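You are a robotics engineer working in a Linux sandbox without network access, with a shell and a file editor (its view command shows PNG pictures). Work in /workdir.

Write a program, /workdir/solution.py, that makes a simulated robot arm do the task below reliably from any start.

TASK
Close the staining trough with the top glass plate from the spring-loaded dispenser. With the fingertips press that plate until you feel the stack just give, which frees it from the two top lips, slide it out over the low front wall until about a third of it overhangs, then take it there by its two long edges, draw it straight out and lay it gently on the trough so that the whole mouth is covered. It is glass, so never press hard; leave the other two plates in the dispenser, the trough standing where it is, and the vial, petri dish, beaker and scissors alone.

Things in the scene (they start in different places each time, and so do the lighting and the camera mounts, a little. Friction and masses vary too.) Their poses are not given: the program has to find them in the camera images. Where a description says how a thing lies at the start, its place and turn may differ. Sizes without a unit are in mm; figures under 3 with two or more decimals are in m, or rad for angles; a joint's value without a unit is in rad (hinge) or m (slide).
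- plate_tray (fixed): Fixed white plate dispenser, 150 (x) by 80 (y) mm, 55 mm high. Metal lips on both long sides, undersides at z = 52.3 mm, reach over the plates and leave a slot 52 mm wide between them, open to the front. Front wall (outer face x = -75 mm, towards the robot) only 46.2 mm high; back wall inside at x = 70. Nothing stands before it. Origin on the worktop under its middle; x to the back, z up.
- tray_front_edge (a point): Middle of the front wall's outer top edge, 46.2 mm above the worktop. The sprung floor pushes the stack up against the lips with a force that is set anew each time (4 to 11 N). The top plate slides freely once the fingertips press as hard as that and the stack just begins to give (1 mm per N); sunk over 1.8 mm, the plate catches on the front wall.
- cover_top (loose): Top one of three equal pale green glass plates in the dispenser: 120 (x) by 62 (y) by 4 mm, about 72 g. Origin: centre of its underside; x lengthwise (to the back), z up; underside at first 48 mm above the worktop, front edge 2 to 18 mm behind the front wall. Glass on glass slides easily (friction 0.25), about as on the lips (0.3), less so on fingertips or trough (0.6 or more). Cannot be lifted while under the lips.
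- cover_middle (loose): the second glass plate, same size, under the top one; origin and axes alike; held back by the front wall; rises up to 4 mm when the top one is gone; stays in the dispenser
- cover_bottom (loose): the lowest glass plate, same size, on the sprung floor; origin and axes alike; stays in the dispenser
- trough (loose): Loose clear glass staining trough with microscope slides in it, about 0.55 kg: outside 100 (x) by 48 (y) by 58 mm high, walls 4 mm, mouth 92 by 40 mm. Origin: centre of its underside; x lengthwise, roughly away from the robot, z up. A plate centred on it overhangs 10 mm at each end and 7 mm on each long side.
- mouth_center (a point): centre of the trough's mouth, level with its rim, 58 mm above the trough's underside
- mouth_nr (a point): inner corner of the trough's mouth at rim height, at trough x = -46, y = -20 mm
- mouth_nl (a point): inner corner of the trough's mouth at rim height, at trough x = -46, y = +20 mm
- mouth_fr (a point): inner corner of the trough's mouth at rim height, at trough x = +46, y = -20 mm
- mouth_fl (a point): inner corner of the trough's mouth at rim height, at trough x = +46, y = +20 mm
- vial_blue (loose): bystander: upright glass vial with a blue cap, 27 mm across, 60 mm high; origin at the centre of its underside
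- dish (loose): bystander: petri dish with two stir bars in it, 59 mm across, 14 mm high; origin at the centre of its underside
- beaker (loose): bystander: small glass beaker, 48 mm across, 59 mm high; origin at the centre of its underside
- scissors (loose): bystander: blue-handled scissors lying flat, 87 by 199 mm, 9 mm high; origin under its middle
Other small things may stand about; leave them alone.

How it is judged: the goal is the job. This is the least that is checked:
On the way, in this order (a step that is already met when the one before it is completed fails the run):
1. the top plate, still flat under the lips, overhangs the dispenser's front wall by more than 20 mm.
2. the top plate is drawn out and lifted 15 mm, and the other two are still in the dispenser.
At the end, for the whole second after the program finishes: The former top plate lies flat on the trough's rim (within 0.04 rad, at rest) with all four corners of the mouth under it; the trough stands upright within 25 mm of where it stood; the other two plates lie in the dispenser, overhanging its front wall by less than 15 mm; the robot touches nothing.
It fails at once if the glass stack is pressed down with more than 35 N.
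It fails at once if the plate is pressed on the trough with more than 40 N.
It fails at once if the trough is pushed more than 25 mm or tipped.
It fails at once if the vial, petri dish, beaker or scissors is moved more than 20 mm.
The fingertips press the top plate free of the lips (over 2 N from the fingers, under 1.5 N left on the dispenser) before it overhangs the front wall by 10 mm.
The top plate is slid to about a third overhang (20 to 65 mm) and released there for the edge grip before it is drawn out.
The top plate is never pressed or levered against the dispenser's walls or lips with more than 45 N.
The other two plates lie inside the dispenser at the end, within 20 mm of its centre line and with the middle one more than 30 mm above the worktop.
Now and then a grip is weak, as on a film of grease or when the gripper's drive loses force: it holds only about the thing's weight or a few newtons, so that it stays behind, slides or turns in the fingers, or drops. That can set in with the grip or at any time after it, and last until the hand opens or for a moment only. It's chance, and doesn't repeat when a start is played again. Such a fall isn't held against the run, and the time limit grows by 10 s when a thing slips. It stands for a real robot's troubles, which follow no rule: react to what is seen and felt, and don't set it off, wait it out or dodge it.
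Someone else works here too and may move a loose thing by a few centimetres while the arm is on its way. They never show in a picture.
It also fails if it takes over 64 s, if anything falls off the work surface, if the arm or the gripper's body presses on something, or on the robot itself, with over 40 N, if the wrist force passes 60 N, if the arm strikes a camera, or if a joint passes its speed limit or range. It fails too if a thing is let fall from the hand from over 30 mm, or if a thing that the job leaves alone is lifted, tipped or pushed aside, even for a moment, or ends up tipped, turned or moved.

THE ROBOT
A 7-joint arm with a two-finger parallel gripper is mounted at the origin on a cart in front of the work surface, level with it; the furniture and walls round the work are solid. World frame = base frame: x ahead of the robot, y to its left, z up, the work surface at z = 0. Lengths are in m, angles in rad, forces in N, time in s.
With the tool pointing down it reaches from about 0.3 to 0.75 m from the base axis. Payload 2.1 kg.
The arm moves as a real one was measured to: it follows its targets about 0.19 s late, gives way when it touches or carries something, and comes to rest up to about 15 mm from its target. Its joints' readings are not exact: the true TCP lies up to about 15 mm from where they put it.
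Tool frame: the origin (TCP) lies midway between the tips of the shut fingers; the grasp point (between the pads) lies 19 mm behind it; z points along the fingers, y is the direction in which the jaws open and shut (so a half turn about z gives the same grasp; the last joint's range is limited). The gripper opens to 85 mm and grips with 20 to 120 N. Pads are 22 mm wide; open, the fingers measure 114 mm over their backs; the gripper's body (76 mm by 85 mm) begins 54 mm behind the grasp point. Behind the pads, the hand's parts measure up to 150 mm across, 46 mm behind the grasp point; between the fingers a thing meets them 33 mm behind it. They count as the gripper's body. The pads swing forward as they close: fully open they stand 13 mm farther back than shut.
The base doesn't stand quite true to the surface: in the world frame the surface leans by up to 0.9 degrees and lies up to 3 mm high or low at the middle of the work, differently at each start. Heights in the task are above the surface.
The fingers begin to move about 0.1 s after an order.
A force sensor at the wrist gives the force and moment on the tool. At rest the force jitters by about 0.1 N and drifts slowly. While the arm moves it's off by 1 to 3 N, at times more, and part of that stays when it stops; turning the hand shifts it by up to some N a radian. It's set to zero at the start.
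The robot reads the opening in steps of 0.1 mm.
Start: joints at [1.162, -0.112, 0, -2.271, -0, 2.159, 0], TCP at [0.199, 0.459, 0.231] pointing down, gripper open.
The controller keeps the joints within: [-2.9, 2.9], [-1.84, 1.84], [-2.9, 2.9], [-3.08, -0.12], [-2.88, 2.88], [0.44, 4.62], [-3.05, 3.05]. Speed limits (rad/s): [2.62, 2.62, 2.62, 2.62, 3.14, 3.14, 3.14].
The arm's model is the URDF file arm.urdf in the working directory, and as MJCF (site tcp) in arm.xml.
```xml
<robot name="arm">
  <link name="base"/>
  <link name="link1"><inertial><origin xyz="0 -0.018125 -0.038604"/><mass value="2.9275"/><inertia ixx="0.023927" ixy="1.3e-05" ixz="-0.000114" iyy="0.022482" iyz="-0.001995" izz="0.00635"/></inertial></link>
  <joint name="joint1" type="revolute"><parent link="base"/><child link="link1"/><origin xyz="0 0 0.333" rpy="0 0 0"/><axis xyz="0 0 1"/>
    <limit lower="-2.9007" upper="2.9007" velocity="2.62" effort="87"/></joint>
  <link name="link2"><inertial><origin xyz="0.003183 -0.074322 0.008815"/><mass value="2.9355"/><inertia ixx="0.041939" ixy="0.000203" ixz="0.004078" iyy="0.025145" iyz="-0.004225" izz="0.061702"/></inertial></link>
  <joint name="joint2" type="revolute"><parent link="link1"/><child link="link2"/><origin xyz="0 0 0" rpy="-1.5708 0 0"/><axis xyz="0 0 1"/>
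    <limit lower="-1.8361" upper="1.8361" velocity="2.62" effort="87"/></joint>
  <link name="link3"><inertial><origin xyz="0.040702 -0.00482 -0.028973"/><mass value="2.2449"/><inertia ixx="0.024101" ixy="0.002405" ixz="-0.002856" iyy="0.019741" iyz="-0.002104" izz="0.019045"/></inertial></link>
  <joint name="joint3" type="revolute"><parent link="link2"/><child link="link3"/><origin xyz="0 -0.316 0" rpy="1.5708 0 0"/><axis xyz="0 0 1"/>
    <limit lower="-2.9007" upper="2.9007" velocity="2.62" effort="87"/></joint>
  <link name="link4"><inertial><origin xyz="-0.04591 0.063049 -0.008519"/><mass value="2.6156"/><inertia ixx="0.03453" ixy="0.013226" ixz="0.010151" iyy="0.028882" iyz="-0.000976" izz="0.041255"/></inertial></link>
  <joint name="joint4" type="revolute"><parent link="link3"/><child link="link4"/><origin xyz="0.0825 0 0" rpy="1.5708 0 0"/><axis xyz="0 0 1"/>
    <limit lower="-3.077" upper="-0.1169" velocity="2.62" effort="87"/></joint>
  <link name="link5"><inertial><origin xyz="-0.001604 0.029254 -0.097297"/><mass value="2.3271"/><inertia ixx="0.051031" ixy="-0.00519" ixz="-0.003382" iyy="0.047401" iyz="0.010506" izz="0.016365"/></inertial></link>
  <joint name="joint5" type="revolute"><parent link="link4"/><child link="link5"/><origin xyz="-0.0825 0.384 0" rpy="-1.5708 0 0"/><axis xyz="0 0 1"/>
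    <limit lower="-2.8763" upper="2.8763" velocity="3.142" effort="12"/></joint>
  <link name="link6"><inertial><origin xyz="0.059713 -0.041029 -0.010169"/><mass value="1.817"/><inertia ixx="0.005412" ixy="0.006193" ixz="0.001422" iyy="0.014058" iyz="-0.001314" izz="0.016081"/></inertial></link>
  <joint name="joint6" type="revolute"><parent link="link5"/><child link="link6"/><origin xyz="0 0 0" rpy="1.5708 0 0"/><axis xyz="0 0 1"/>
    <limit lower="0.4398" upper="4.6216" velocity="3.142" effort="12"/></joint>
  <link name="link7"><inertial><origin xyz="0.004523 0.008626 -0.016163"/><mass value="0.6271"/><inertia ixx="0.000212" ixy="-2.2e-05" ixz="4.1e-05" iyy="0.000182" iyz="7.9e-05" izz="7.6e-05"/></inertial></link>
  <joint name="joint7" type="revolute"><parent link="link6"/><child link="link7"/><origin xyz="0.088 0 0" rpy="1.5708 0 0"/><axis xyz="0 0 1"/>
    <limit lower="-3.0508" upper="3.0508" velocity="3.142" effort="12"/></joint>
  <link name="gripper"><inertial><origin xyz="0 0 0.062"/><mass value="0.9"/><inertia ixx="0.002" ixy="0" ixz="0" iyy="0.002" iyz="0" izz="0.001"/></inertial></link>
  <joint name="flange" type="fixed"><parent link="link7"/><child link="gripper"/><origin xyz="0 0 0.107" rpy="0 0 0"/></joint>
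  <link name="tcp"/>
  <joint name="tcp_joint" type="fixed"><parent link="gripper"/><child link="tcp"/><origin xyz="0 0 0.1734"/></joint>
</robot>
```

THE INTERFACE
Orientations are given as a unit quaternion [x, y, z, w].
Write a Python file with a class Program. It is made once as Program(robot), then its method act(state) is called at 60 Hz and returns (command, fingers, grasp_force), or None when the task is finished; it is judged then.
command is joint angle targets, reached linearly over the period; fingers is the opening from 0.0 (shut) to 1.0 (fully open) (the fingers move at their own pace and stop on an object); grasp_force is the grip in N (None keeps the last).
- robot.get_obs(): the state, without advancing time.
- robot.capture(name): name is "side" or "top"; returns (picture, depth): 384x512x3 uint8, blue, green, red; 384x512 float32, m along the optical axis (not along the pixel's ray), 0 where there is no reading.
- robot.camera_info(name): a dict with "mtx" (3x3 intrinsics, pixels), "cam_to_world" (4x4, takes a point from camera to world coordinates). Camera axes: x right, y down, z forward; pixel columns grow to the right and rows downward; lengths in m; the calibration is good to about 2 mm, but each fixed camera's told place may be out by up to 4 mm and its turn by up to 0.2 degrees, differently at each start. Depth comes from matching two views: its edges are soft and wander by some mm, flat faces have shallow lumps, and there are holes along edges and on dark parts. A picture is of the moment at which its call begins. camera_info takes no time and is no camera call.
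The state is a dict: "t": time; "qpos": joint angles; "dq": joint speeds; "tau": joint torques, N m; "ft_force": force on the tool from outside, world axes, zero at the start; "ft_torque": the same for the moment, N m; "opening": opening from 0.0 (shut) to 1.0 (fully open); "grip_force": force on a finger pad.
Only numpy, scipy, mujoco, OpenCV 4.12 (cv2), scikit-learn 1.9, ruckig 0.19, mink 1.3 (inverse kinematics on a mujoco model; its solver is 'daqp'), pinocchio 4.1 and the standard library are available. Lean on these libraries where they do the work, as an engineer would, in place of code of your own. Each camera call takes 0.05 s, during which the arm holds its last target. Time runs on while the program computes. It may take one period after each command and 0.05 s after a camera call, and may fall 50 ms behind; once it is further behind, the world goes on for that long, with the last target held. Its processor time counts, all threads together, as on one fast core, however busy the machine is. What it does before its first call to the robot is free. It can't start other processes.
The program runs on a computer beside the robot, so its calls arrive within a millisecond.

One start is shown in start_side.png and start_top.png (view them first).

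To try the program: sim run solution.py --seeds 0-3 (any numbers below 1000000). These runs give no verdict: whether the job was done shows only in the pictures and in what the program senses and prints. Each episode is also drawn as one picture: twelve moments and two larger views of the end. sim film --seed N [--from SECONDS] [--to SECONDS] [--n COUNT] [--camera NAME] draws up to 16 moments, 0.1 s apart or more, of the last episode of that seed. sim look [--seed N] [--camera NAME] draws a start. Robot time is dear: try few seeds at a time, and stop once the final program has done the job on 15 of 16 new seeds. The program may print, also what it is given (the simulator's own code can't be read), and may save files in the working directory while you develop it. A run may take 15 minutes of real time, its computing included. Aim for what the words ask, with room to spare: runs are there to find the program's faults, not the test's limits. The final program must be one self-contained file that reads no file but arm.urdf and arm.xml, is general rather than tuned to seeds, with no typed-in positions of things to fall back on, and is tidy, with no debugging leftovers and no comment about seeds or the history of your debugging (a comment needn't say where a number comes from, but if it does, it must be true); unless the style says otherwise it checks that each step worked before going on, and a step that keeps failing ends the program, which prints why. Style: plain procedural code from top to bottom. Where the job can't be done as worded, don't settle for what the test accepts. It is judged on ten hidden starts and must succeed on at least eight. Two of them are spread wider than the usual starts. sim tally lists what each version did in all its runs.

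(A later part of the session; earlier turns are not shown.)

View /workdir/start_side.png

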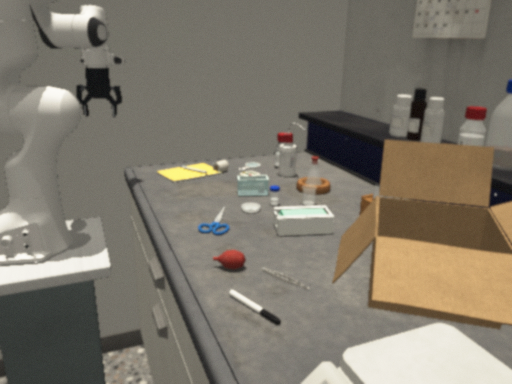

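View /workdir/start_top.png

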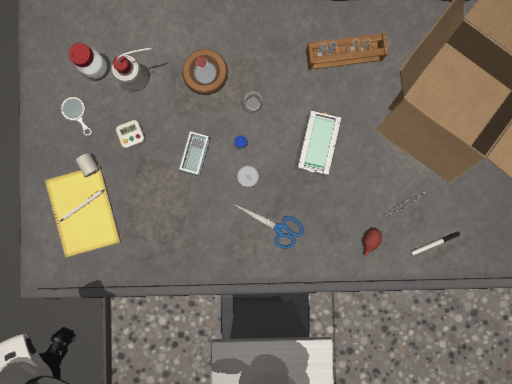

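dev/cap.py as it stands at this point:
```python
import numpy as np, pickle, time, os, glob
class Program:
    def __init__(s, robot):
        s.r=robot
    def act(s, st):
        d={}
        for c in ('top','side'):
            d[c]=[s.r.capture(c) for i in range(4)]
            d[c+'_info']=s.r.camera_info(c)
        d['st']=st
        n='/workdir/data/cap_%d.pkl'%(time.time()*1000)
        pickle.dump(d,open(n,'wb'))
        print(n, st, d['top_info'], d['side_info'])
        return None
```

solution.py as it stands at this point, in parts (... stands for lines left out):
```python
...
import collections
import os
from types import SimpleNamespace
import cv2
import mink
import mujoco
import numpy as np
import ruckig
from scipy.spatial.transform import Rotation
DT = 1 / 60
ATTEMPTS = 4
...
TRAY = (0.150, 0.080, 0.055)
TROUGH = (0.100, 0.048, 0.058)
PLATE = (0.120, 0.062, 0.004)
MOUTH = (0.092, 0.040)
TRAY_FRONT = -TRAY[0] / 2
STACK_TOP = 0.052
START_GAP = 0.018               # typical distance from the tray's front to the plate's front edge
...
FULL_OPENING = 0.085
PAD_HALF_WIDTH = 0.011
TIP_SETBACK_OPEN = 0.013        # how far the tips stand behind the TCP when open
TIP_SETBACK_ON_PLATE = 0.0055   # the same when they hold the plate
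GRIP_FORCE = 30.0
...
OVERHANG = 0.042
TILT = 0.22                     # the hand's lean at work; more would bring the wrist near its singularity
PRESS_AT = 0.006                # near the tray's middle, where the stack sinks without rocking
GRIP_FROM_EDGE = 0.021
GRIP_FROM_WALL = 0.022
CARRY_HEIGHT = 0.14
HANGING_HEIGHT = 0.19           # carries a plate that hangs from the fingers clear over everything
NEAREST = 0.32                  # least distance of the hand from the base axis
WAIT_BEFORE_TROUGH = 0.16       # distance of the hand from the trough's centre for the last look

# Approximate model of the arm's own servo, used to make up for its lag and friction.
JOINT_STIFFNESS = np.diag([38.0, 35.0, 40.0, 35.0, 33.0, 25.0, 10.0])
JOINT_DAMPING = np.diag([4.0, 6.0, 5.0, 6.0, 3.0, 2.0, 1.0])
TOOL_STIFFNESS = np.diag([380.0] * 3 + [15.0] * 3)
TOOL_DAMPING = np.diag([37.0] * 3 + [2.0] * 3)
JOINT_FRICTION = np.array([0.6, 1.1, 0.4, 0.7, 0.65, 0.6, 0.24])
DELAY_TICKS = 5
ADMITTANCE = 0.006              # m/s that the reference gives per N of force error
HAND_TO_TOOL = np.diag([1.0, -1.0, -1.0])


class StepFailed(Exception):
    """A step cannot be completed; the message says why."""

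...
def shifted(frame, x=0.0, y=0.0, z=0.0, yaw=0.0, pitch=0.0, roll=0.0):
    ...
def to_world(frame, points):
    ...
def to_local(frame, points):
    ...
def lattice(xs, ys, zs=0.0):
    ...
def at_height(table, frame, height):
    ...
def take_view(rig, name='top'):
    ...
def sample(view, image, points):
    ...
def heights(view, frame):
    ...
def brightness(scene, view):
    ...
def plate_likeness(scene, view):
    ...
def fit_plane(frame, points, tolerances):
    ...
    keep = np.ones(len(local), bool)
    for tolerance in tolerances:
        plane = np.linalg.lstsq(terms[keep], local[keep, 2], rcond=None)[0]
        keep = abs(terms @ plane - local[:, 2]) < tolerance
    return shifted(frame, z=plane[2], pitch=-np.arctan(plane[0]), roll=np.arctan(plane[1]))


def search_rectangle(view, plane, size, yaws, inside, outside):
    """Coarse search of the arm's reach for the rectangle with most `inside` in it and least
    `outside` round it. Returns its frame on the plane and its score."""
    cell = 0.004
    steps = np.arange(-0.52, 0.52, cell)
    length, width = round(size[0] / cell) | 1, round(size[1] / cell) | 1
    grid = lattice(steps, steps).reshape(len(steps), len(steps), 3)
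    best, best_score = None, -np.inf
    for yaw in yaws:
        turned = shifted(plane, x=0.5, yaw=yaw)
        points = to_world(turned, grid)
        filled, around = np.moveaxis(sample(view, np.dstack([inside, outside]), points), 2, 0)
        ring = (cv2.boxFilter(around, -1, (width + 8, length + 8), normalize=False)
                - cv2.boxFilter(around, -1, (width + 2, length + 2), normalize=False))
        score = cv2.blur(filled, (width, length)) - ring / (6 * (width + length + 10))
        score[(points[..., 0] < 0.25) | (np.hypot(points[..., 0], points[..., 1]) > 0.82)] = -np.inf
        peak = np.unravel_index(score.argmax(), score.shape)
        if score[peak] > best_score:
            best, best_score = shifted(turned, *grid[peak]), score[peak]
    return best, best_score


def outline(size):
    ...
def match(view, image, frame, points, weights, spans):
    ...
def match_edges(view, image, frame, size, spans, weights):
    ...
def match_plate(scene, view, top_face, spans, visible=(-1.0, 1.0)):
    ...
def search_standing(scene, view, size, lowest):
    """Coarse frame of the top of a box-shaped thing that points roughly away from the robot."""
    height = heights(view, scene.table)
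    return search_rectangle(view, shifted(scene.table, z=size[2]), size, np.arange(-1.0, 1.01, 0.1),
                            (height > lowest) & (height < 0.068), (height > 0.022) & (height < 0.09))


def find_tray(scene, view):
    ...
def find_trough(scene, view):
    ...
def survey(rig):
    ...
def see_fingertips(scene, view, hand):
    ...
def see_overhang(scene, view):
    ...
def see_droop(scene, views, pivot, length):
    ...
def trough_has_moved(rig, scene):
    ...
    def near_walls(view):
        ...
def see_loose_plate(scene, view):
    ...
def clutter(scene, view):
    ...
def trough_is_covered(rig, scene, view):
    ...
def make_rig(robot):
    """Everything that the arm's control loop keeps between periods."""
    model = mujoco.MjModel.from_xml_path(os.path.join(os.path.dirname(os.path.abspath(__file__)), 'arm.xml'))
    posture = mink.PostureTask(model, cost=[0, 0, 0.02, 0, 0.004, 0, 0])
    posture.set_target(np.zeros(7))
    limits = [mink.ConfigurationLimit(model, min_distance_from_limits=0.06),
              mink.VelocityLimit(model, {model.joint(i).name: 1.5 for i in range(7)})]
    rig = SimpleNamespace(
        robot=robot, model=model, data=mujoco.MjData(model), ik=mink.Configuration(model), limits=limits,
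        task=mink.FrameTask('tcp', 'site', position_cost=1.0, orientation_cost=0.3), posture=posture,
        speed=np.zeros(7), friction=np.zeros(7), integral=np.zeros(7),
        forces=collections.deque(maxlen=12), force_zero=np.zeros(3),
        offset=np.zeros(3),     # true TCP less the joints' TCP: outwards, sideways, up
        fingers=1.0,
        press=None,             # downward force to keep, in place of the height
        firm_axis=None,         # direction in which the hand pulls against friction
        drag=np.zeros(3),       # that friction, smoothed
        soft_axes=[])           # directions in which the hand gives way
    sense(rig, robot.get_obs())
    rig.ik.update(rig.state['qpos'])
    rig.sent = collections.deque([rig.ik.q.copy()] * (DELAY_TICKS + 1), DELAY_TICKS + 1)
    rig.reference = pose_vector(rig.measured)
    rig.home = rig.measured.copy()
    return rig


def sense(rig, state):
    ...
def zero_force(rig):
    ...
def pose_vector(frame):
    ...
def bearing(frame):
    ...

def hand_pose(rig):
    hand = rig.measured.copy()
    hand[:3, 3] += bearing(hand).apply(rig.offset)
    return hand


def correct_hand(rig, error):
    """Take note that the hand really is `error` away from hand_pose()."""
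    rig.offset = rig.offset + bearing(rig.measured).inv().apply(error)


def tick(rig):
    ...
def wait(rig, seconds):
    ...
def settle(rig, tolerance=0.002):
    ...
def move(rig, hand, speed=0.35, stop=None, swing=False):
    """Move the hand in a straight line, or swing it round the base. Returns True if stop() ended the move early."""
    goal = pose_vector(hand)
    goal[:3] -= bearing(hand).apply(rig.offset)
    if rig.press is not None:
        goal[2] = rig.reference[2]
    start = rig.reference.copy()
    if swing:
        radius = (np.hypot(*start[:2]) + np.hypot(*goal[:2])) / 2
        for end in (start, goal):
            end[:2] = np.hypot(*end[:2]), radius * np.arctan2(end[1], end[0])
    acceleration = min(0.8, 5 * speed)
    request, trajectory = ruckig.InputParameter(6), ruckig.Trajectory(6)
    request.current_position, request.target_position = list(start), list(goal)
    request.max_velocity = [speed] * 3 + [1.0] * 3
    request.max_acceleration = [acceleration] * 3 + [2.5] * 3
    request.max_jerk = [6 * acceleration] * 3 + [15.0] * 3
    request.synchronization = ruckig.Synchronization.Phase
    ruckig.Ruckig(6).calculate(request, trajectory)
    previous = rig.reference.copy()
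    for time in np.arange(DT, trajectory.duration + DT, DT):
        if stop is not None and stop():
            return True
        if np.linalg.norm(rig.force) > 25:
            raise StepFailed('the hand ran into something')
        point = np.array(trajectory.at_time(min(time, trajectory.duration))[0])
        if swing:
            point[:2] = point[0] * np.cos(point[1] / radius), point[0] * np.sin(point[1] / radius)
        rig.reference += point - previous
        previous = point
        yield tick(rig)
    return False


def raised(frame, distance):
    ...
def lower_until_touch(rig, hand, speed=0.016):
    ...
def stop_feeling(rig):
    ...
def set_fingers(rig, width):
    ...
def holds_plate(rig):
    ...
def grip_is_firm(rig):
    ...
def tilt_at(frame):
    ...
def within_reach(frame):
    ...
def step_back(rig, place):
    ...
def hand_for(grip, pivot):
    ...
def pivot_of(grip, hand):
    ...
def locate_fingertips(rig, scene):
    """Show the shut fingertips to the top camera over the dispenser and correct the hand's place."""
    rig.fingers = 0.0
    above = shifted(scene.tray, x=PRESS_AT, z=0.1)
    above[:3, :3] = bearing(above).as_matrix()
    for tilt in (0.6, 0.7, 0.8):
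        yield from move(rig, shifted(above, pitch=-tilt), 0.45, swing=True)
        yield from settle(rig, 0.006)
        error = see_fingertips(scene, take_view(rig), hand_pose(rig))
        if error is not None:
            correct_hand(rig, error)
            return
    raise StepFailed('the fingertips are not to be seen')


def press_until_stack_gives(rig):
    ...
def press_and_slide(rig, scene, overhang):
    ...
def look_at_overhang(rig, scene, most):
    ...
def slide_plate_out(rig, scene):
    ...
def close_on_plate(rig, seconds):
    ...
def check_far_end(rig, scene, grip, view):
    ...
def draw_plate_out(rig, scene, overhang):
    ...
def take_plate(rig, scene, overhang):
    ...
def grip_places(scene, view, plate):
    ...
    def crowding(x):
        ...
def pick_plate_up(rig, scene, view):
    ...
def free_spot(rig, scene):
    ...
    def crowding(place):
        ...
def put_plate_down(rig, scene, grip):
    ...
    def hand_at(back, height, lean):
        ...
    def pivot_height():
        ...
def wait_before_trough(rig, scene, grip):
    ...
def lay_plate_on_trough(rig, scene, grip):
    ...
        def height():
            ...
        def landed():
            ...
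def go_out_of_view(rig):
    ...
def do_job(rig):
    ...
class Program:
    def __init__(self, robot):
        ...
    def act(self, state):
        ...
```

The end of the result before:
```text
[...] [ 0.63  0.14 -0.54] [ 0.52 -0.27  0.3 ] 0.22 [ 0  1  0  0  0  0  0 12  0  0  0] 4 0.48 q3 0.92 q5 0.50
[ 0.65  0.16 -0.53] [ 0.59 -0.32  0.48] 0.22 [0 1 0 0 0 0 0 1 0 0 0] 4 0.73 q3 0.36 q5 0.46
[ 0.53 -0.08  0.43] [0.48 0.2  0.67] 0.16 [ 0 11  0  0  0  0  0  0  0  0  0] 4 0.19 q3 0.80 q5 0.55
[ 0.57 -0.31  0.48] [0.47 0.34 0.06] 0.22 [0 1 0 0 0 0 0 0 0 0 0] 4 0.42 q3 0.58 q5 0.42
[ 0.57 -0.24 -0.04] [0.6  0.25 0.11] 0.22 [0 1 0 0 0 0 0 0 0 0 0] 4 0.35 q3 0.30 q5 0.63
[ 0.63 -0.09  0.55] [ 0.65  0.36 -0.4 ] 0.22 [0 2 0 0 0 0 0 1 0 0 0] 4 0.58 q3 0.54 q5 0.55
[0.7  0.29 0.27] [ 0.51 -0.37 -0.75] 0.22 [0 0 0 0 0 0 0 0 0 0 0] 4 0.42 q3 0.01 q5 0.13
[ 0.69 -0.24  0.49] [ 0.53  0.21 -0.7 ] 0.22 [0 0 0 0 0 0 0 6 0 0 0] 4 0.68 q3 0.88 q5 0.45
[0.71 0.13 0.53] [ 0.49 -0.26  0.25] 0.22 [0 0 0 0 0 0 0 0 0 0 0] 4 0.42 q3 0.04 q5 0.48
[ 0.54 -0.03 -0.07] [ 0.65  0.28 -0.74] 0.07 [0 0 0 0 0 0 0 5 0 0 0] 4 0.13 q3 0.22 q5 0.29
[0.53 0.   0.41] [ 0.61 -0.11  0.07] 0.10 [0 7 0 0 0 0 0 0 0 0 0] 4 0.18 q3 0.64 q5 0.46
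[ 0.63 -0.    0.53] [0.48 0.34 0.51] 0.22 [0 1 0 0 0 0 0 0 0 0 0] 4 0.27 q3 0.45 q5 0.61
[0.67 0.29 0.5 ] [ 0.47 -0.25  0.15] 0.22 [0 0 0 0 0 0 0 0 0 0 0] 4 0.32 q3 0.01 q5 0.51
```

```bash
cd /workdir; python - <<'E'
s=open('solution.py').read()
s=s.replace("mink.VelocityLimit(model, {model.joint(i).name: 1.5 for i in range(7)})]","mink.VelocityLimit(model, {model.joint(i).name: JOINT_SPEEDS[i] for i in range(7)})]")
s=s.replace("DELAY_TICKS = 5\n","JOINT_SPEEDS = (1.5, 1.5, 0.2, 1.6, 1.8, 1.8, 2.1)     # joint 3 is kept slow so that the elbow stays up\nDELAY_TICKS = 5\n")
s=s.replace("[speed] * 3 + [1.0] * 3","[speed] * 3 + [0.9, 0.7, 0.7]")
open('solution.py','w').write(s)
E
OMP_NUM_THREADS=1 python dev/t6.py | awk '{print}' | cut -c36- | sort -k1 | awk 'NR<=40' | grep -v '\[0 0 0 0 0 0 0 0 0 0 0\]'; time sim run dev/w.py --seeds 6-11 | grep -v -E 'correct_hand'
```

```text
.  ] 0.16 [ 0 22  0  0  0  0  0  0  0  0  0] 4 0.27 q3 0.19 q5 0.91
.11] 0.11 [ 0 16  0  0  0  0  0  0  0  0  0] 4 0.19 q3 0.16 q5 0.72
.3 ] 0.22 [ 0 10  0  0  0  0  0  0  0  0  0] 4 0.50 q3 0.17 q5 0.50
.4 ] 0.22 [ 0 12  0  0  0  0  0  0  0  0  0] 4 0.58 q3 0.18 q5 0.57
.47] 0.22 [ 0 23  0  0  0  0  0  0  0  0  0] 4 0.34 q3 0.22 q5 0.91
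.48] 0.22 [0 6 0 0 0 0 0 0 0 0 0] 4 0.73 q3 0.14 q5 0.46
.55] 0.13 [ 0 20  0  0  0  0  0  0  0  0  0] 4 0.22 q3 0.18 q5 0.84
.72] 0.12 [ 0 14  0  0  0  0  0  0  0  0  0] 4 0.20 q3 0.16 q5 0.66
.74] 0.15 [ 0 22  0  0  0  0  0  0  0  0  0] 4 0.25 q3 0.19 q5 0.90
.74] 0.22 [ 0 35  0  0  0  0  0  0  0  0  0] 4 0.65 q3 0.31 q5 1.21
] 0.10 [ 0 13  0  0  0  0  0  0  0  0  0] 4 0.18 q3 0.15 q5 0.63
] 0.12 [0 1 0 0 0 0 0 0 0 0 0] 4 0.18 q3 0.06 q5 0.25
] 0.14 [ 0 16  0  0  0  0  0  0  0  0  0] 4 0.23 q3 0.17 q5 0.73
] 0.16 [ 0 22  0  0  0  0  0  0  0  0  0] 4 0.19 q3 0.19 q5 0.91
] 0.19 [0 1 0 0 0 0 0 0 0 0 0] 4 0.24 q3 0.07 q5 0.33
] 0.20 [ 0 14  0  0  0  0  0  0  0  0  0] 4 0.29 q3 0.16 q5 0.66
] 0.22 [ 0 17  0  0  0  0  0  0  0  0  0] 4 0.42 q3 0.23 q5 0.67
] 0.22 [0 1 0 0 0 0 0 0 0 0 0] 4 0.54 q3 0.07 q5 0.47
] 0.22 [0 5 0 0 0 0 0 0 0 0 0] 4 0.35 q3 0.11 q5 0.63
] 0.22 [0 8 0 0 0 0 0 0 0 0 0] 4 0.34 q3 0.14 q5 0.60
] 0.22 [0 9 0 0 0 0 0 0 0 0 0] 4 0.27 q3 0.14 q5 0.61
seed 6: ran (31.69 s, 0.56 s of it while the program computed)
  peaks (forces smoothed over 0.04 s; joint_speed as a share of its limit): {'wrist_N': 7.04, 'joint_speed': 0.75}
  printed:
    0.0       contrast 0.50
    0.0     find_trough [542.2 -71.3   7.9 154.    8.1   3. ]
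    0.0     survey [574.6 250.6   8.1 -71.    8.6   1.2]
    2.3       contrast 0.68
    8.5 The stack gives at 6.6 N.
    13.4     match_plate (array([ 0.3,  0.5, -0. ]), '0.62')
    13.4 The plate overhangs by 46 mm.
    19.8     match_plate (array([-1.1, -0. , -0. ]), '0.68')
    22.8       contrast 0.49
    22.8     find_trough [542.1 -71.3   7.9 150.    8.1   3. ]
    22.8     see_droop -0.013
    22.8     match_plate (array([ 1.2, -3.7,  0. ]), '0.64')
    25.0     trough_has_moved False
    30.0     match_plate (array([1.5, 3.5, 0. ]), '0.72')
    30.0     trough_has_moved False
    30.0 The plate lies on the trough with 7 mm to spare round the mouth.
    /workdir/data/w_574_250.pkl
seed 7: ran (31.67 s, 0.76 s of it while the program computed)
  peaks (forces smoothed over 0.04 s; joint_speed as a share of its limit): {'wrist_N': 5.19, 'joint_speed': 0.38}
  printed:
    0.0       contrast 0.66
    0.0     find_trough [666.3 126.    7.7  14.  -10.2  13.1]
    0.0     survey [ 684.1 -195.3    3.6 -161.    -7.7   14.6]
    3.5       contrast 0.77
    8.9 The stack gives at 4.6 N.
    13.8     match_plate (array([ 0.5, -0.5, -0. ]), '0.70')
    13.8 The plate overhangs by 38 mm.
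    19.9     match_plate (array([-0.3, -1.2,  0. ]), '0.66')
    22.6       contrast 0.62
    22.6     find_trough [666.6 126.    7.7  14.  -10.2  13.1]
    22.6     see_droop 0.004
    22.6     match_plate (array([-2.3, -0.8,  0. ]), '0.46')
    24.9     trough_has_moved False
    29.9     match_plate (array([2.3, 2. , 0. ]), '0.78')
    29.9     trough_has_moved False
    29.9 The plate lies on the trough with 8 mm to spare round the mouth.
    /workdir/data/w_684_-195.pkl
seed 8: ran (32.28 s, 0.72 s of it while the program computed)
  peaks (forces smoothed over 0.04 s; joint_speed as a share of its limit): {'wrist_N': 11.1, 'joint_speed': 0.66}
  printed:
    0.0       contrast 0.58
    0.0     find_trough [ 654.5 -117.6    2.6   85.     6.5   -0.4]
    0.0     survey [612.9 183.8   2.6 171.    6.5   0.1]
    2.6       contrast 0.88
    9.7 The stack gives at 9.8 N.
    14.6     match_plate (array([ 2.9, -0.8,  0. ]), '0.73')
    14.6 The plate overhangs by 39 mm.
    20.7     match_plate (array([-0.5, -0.8, -0. ]), '0.68')
    23.4       contrast 0.55
    23.4     find_trough [ 655.  -117.6    2.6   85.     6.5   -0.4]
    23.4     see_droop -0.001
    23.4     match_plate (array([-1.2,  1.2, -0. ]), '0.55')
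    25.7     trough_has_moved False
    30.6     match_plate (array([3.5, 0. , 0. ]), '0.68')
    30.6     trough_has_moved False
    30.6 The plate lies on the trough with 10 mm to spare round the mouth.
    /workdir/data/w_612_183.pkl
seed 9: ran (32.98 s, 0.6 s of it while the program computed)
  peaks (forces smoothed over 0.04 s; joint_speed as a share of its limit): {'wrist_N': 13.13, 'joint_speed': 0.72}
  printed:
    0.0       contrast 0.59
    0.0     find_trough [579.9 248.    1.3 604.   10.8   0.4]
    0.0     survey [672.9 -71.5   2.3 161.    9.9  -4.2]
    3.1       contrast 0.88
    10.6 The stack gives at 11.7 N.
    15.4     match_plate (array([ 1.2, -2.3,  0. ]), '0.72')
    15.4 The plate overhangs by 37 mm.
    21.7     match_plate (array([-1.7, -3.1,  0. ]), '0.73')
    24.3       contrast 0.50
    24.3     find_trough [579.5 247.7   1.3 600.   10.8   0.4]
    24.3     see_droop 0.023
    24.3     match_plate (array([ 0. , -2.9,  0. ]), '0.54')
    26.4     trough_has_moved False
    31.3     match_plate (array([ 2. ,  0.8, -0. ]), '0.71')
    31.3     trough_has_moved False
    31.3 The plate lies on the trough with 10 mm to spare round the mouth.
    /workdir/data/w_672_-71.pkl
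seed 10: ran (38.67 s, 0.82 s of it while the program computed)
  peaks (forces smoothed over 0.04 s; joint_speed as a share of its limit): {'wrist_N': 7.21, 'joint_speed': 0.75}
  printed:
    0.0       contrast 0.67
    0.0     find_trough [ 605.6 -116.     3.9    4.     9.9    8.7]
    0.0     survey [ 647.2  162.5    5.9 -211.    11.5    6.4]
    2.8       contrast 0.78
    8.9 The stack gives at 6.7 N.
    13.7     match_plate (array([ 0.3, -0.5, -0. ]), '0.83')
    13.7 The plate overhangs by 38 mm.
    17.9 The plate did not come with the fingers.
    20.2     match_plate (array([-2. ,  2.3, -0. ]), '0.84')
    20.2 The plate overhangs by 38 mm.
    27.0     match_plate (array([0. , 1.2, 0. ]), '0.90')
    29.8       contrast 0.67
    29.8     find_trough [ 605.6 -116.     3.9    4.     9.9    8.7]
    29.8     see_droop 0.032
    29.8     match_plate (array([-1.5, -0.8,  0. ]), '0.70')
    32.0     trough_has_moved False
    36.9     match_plate (array([1.2, 1.2, 0. ]), '0.79')
    36.9     trough_has_moved False
    36.9 The plate lies on the trough with 10 mm to spare round the mouth.
    /workdir/data/w_647_162.pkl
seed 11: ran (30.02 s, 0.68 s of it while the program computed)
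  peaks (forces smoothed over 0.04 s; joint_speed as a share of its limit): {'wrist_N': 6.68, 'joint_speed': 0.75}
  printed:
    0.0       contrast 0.29
    0.0     find_trough [ 514.    95.3   -3.6 -289.    -4.8   -4.5]
    0.0     survey [ 494.8  117.1   -3.8 -285.    -4.8   -4.5]
    2.5       contrast 0.82
    8.7 The stack gives at 6.2 N.
    13.5     match_plate (array([ 1.2, -1.1,  0. ]), '0.93')
    13.5 The plate overhangs by 43 mm.
    19.5     match_plate (array([-1.4,  2.3,  0. ]), '0.86')
    21.4       contrast 0.25
    21.4     find_trough [ 522.8  124.8   -3.7 -282.    -4.8   -4.6]
    21.4     see_droop 0.006
    21.4     match_plate (array([-0.5, -0. ,  0. ]), '0.59')
    23.7     trough_has_moved False
    28.3     match_plate (array([1.7, 1.5, 0. ]), '0.53')
    28.3     trough_has_moved False
    28.3 The plate lies on the trough with 9 mm to spare round the mouth.
    /workdir/data/w_494_117.pkl
seed 6 drawn, picture: /workdir/pics/film_35_6.png
seed 7 drawn, picture: /workdir/pics/film_35_7.png
seed 8 drawn, picture: /workdir/pics/film_35_8.png
seed 9 drawn, picture: /workdir/pics/film_35_9.png
seed 10 drawn, picture: /workdir/pics/film_35_10.png
seed 11 drawn, picture: /workdir/pics/film_35_11.png
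6 run

real	4m21.117s
user	0m0.039s
sys	0m0.020s
```

View /workdir/pics/film_35_11.png

```bash
cd /workdir; cat > dev/t8.py <<'E'
import sys,pickle,glob,time;sys.path.insert(0,'.');sys.path.insert(0,'dev')
from solution import *
ims=[]
for fn in ['574_250','684_-195','612_183','672_-71','647_162','494_117']:
    LOG,VIEWS,sc,OUT=pickle.load(open(f'data/w_{fn}.pkl','rb'));ims.append(sc.first_view.colour.astype(np.uint8))
cv2.imwrite('data/a.png',np.vstack([np.hstack(ims[:3]),np.hstack(ims[3:])]))
E
python dev/t8.py
```

View /workdir/data/a.png

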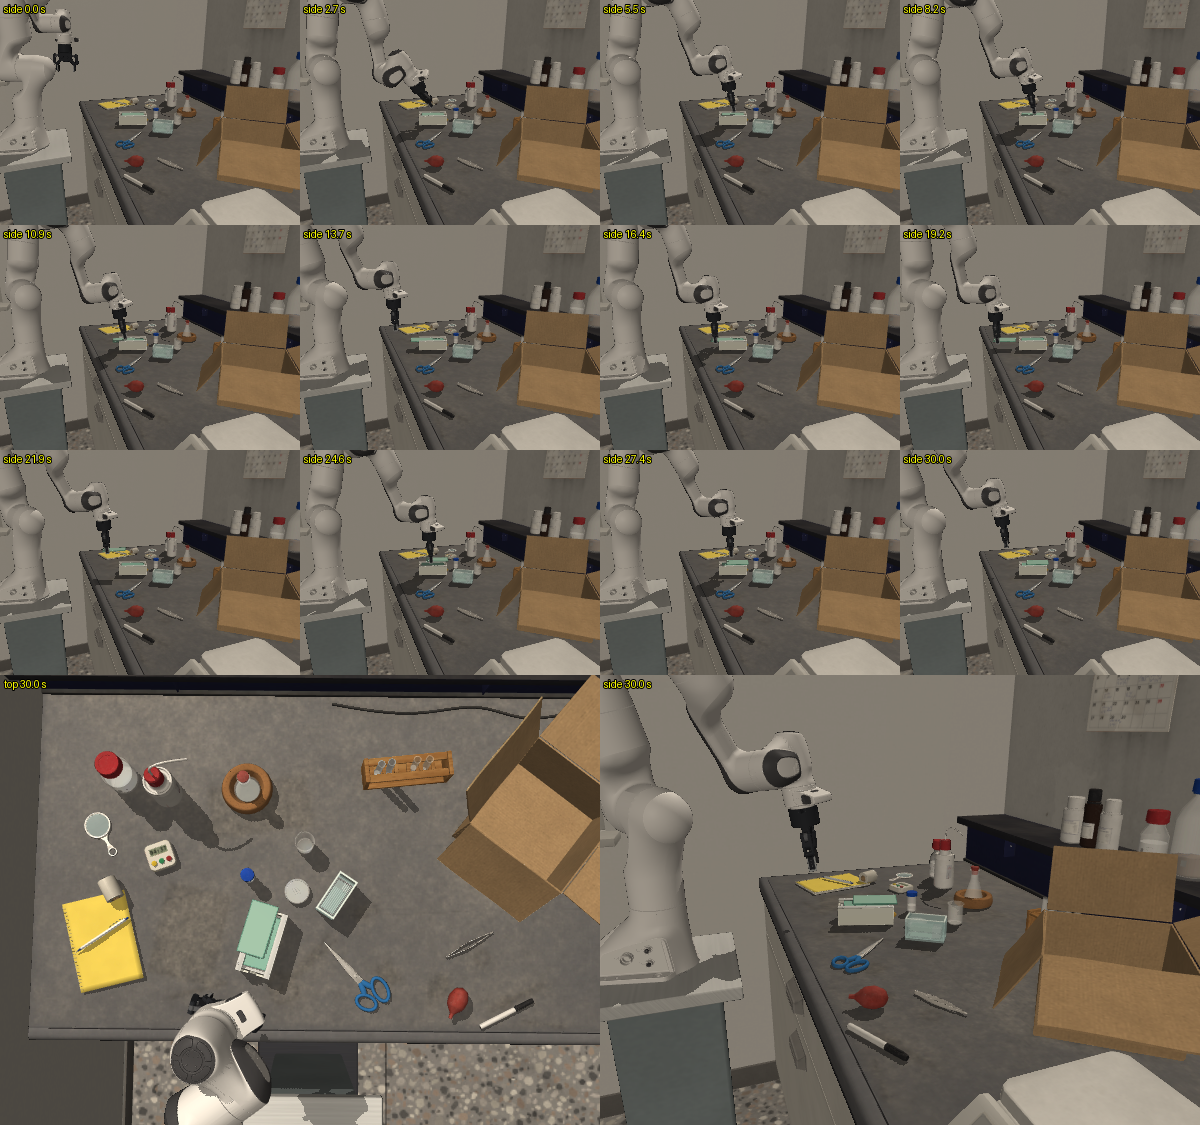

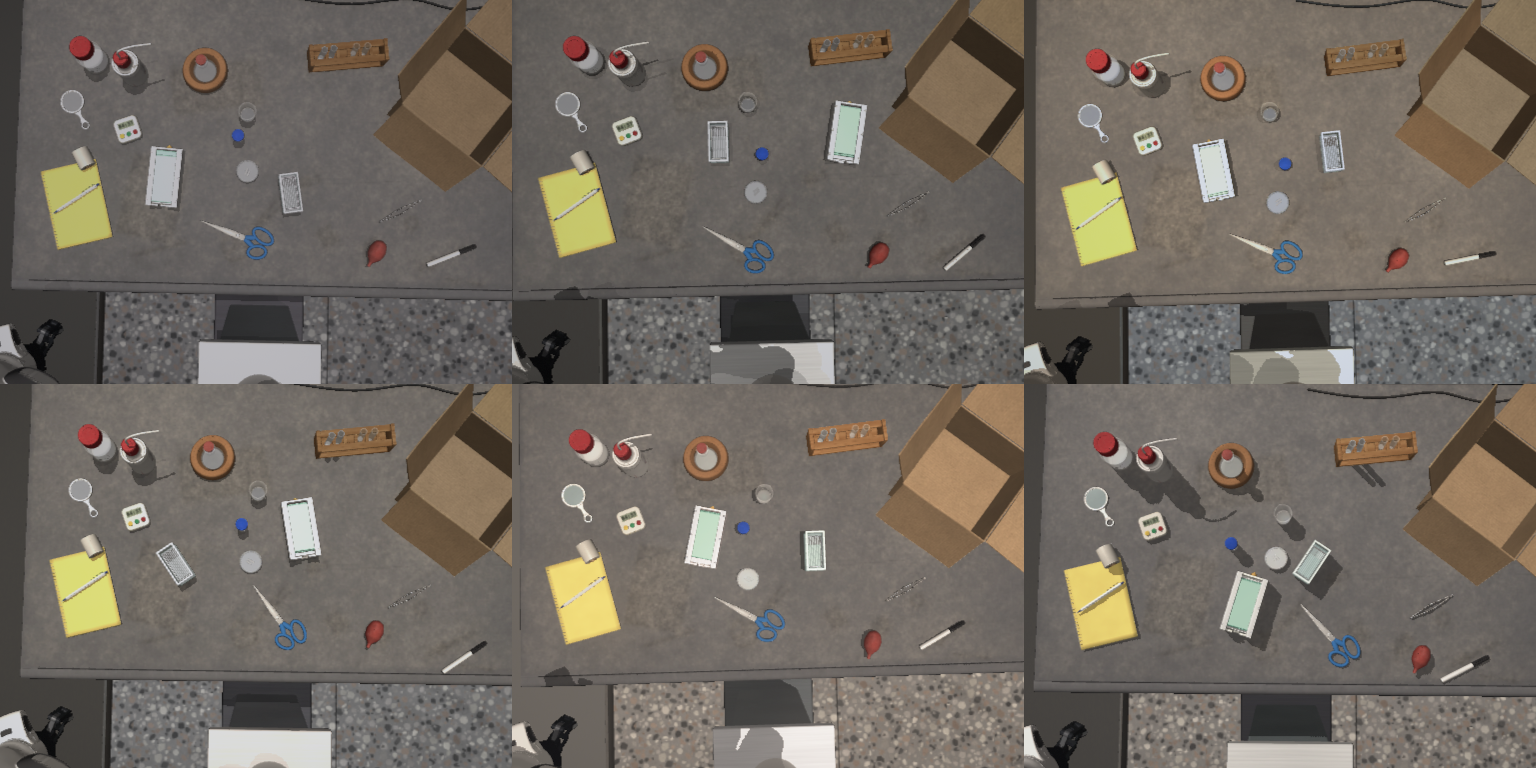

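```bash
cd /workdir; mkdir -p data/st; cat > dev/cap.py <<'E'
import numpy as np, pickle
class Program:
    def __init__(s, robot):
        s.r=robot
    def act(s, st):
        d={'top':[s.r.capture('top') for i in range(2)],'top_info':s.r.camera_info('top')}
        n='/workdir/data/st/%d.pkl'%(abs(d['top_info']['cam_to_world'][:3,3].sum())*1e7)
        pickle.dump(d,open(n,'wb'));print(n)
E
sim run dev/cap.py --seeds 11-40 | grep -E '^seed|pkl' | paste - - | awk '{sub(":","",$2); system("mv " $NF " /workdir/data/st/s" $2 ".pkl")}'; ls data/st | wc -l
cat > dev/t9.py <<'E'
import sys,pickle,glob,time;sys.path.insert(0,'.');sys.path.insert(0,'dev')
from solution import *
import solution as S
np.set_printoptions(precision=0,suppress=True,linewidth=200)
class R:
    def __init__(s,fr,info): s.fr=fr;s.info=info;s.i=0
    def capture(s,n): s.i+=1;return s.fr[s.i%len(s.fr)]
    def camera_info(s,n): return s.info
for n in('match','search_rectangle'):
    def w(*a,f=getattr(S,n),n=n):
        r=f(*a);print(n[0],'%.2f'%r[1],end=' ');return r
    setattr(S,n,w)
ims=[];hs=[]
for i in range(11,41):
    d=pickle.load(open(f'data/st/s{i}.pkl','rb'));print(i,end=' ');t=time.time()
    try: sc=survey(SimpleNamespace(robot=R(d['top'],d['top_info'])))
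    except StepFailed as e: print(e);ims.append(d['top'][0][0][70:270,110:410].copy());hs.append(ims[-1]);continue
    print(pose_vector(sc.tray)[[0,1,3]]*1e3,pose_vector(sc.trough)[[0,1,3]]*1e3,'%.2f'%(time.time()-t))
    v=sc.first_view;im=v.colour.astype(np.uint8);h=cv2.applyColorMap(np.clip(heights(v,sc.table)/.07*255,0,255).astype(np.uint8),2)
    for F,z in((sc.tray,TRAY),(sc.trough,TROUGH)):
        p=to_local(v.camera,to_world(F,np.array([[.55,.6,1],[.55,-.6,1],[-.55,-.6,1],[-.55,.6,1]])*z))@v.mtx.T
        cv2.polylines(im,[(p[:,:2]/p[:,2:]*16).astype(np.int32)],True,(0,0,255) if z is TRAY else (0,255,0),1,16,4)
    ims.append(im[70:270,110:410].copy());hs.append(h[70:270,110:410].copy());cv2.putText(ims[-1],str(i),(2,14),0,.5,(0,255,255))
for n,a in(('a',ims),('b',hs)):cv2.imwrite(f'data/{n}.png',np.vstack([np.hstack(a[i:i+5]) for i in range(0,30,5)]))
E
OMP_NUM_THREADS=1 python dev/t9.py
```

View /workdir/data/a.png

View /workdir/data/b.png

```text
30
11 s 0.77 m 0.93 s 0.54 m 0.29 [ 495.  117. -285.] [ 514.   95. -289.] 0.39
12 s 0.82 m 0.91 s 0.85 m 0.61 [ 682. -117. -196.] [572. 172. -25.] 0.36
13 s 0.81 m 1.06 s 0.93 m 0.75 [ 526.  -68. -144.] [ 600.  235. -235.] 0.34
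14 s 0.81 m 0.91 s 0.57 m 0.08 the trough is not to be seen
15 s 0.81 m 0.76 s 0.59 m 0.07 the trough is not to be seen
16 s 0.82 m 0.88 s 0.93 m 0.63 [521. -55. -90.] [534. 309. 706.] 0.35
17 s 0.80 m 0.87 s 0.77 m 0.68 [570. 137. -79.] [630. -80. 165.] 0.39
18 s 0.86 m 0.83 s 0.73 m 0.76 [ 708.  -68. -250.] [ 566.  114. -464.] 0.32
19 s 0.83 m 1.03 s 0.91 m 0.72 [ 517. -101. -261.] [528. 318. -71.] 0.36
20 s 0.83 m 0.85 s 0.55 m 0.24 [ 587. -142.   15.] [ 612. -156.   19.] 0.41
21 s 0.83 m 0.87 s 0.59 m 0.07 the trough is not to be seen
22 s 0.80 m 0.86 s 0.54 m 0.23 [566. -48.  90.] [543. -65.  85.] 0.31
23 s 0.81 m 0.94 s 0.86 m 0.67 [ 617.  116. -235.] [ 603. -126.  115.] 0.31
24 s 0.79 m 0.73 s 0.79 m 0.50 [564. -17.   4.] [ 577.  158. -690.] 0.31
25 s 0.81 m 0.85 s 0.65 m 0.66 [627.  68. -75.] [655. -53.  54.] 0.30
26 s 0.86 m 0.93 s 0.56 m 0.06 the trough is not to be seen
27 s 0.86 m 0.87 s 0.89 m 0.72 [ 582. -193. -102.] [550. 194. 215.] 0.30
28 s 0.84 m 0.87 s 0.91 m 0.66 [ 548.  280. -279.] [ 638. -124.  779.] 0.33
29 s 0.82 m 0.92 s 0.93 m 0.75 [ 620.  237. -135.] [ 539. -234. -616.] 0.33
30 s 0.83 m 0.89 s 0.54 m 0.09 the trough is not to be seen
31 s 0.82 m 1.04 s 0.74 m 0.66 [548. -42. -19.] [ 593.  134. -486.] 0.38
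32 s 0.83 m 0.71 s 0.91 m 0.58 [ 673. -142. -106.] [591. 288.  90.] 0.37
33 s 0.86 m 0.81 s 0.62 m 0.55 [ 649. -102. -150.] [585. 118. 115.] 0.38
34 s 0.84 m 0.88 s 0.56 m 0.07 the trough is not to be seen
35 s 0.82 m 0.94 s 0.59 m 0.09 the trough is not to be seen
36 s 0.81 m 0.79 s 0.92 m 0.61 [625. 113. -56.] [ 639. -115.  606.] 0.54
37 s 0.84 m 0.84 s 0.94 m 0.65 [ 519. -161.  125.] [ 558.  268. -535.] 0.50
38 s 0.82 m 0.84 s 0.94 m 0.64 [691.  76.  81.] [ 556. -219. -396.] 0.28
39 s 0.87 m 0.84 s 0.78 m 0.56 [ 689. -170. -115.] [ 592.  131. -704.] 0.37
40 s 0.84 m 0.97 s 0.91 m 0.69 [ 599. -147. -265.] [ 535.  207. -169.] 0.46
```

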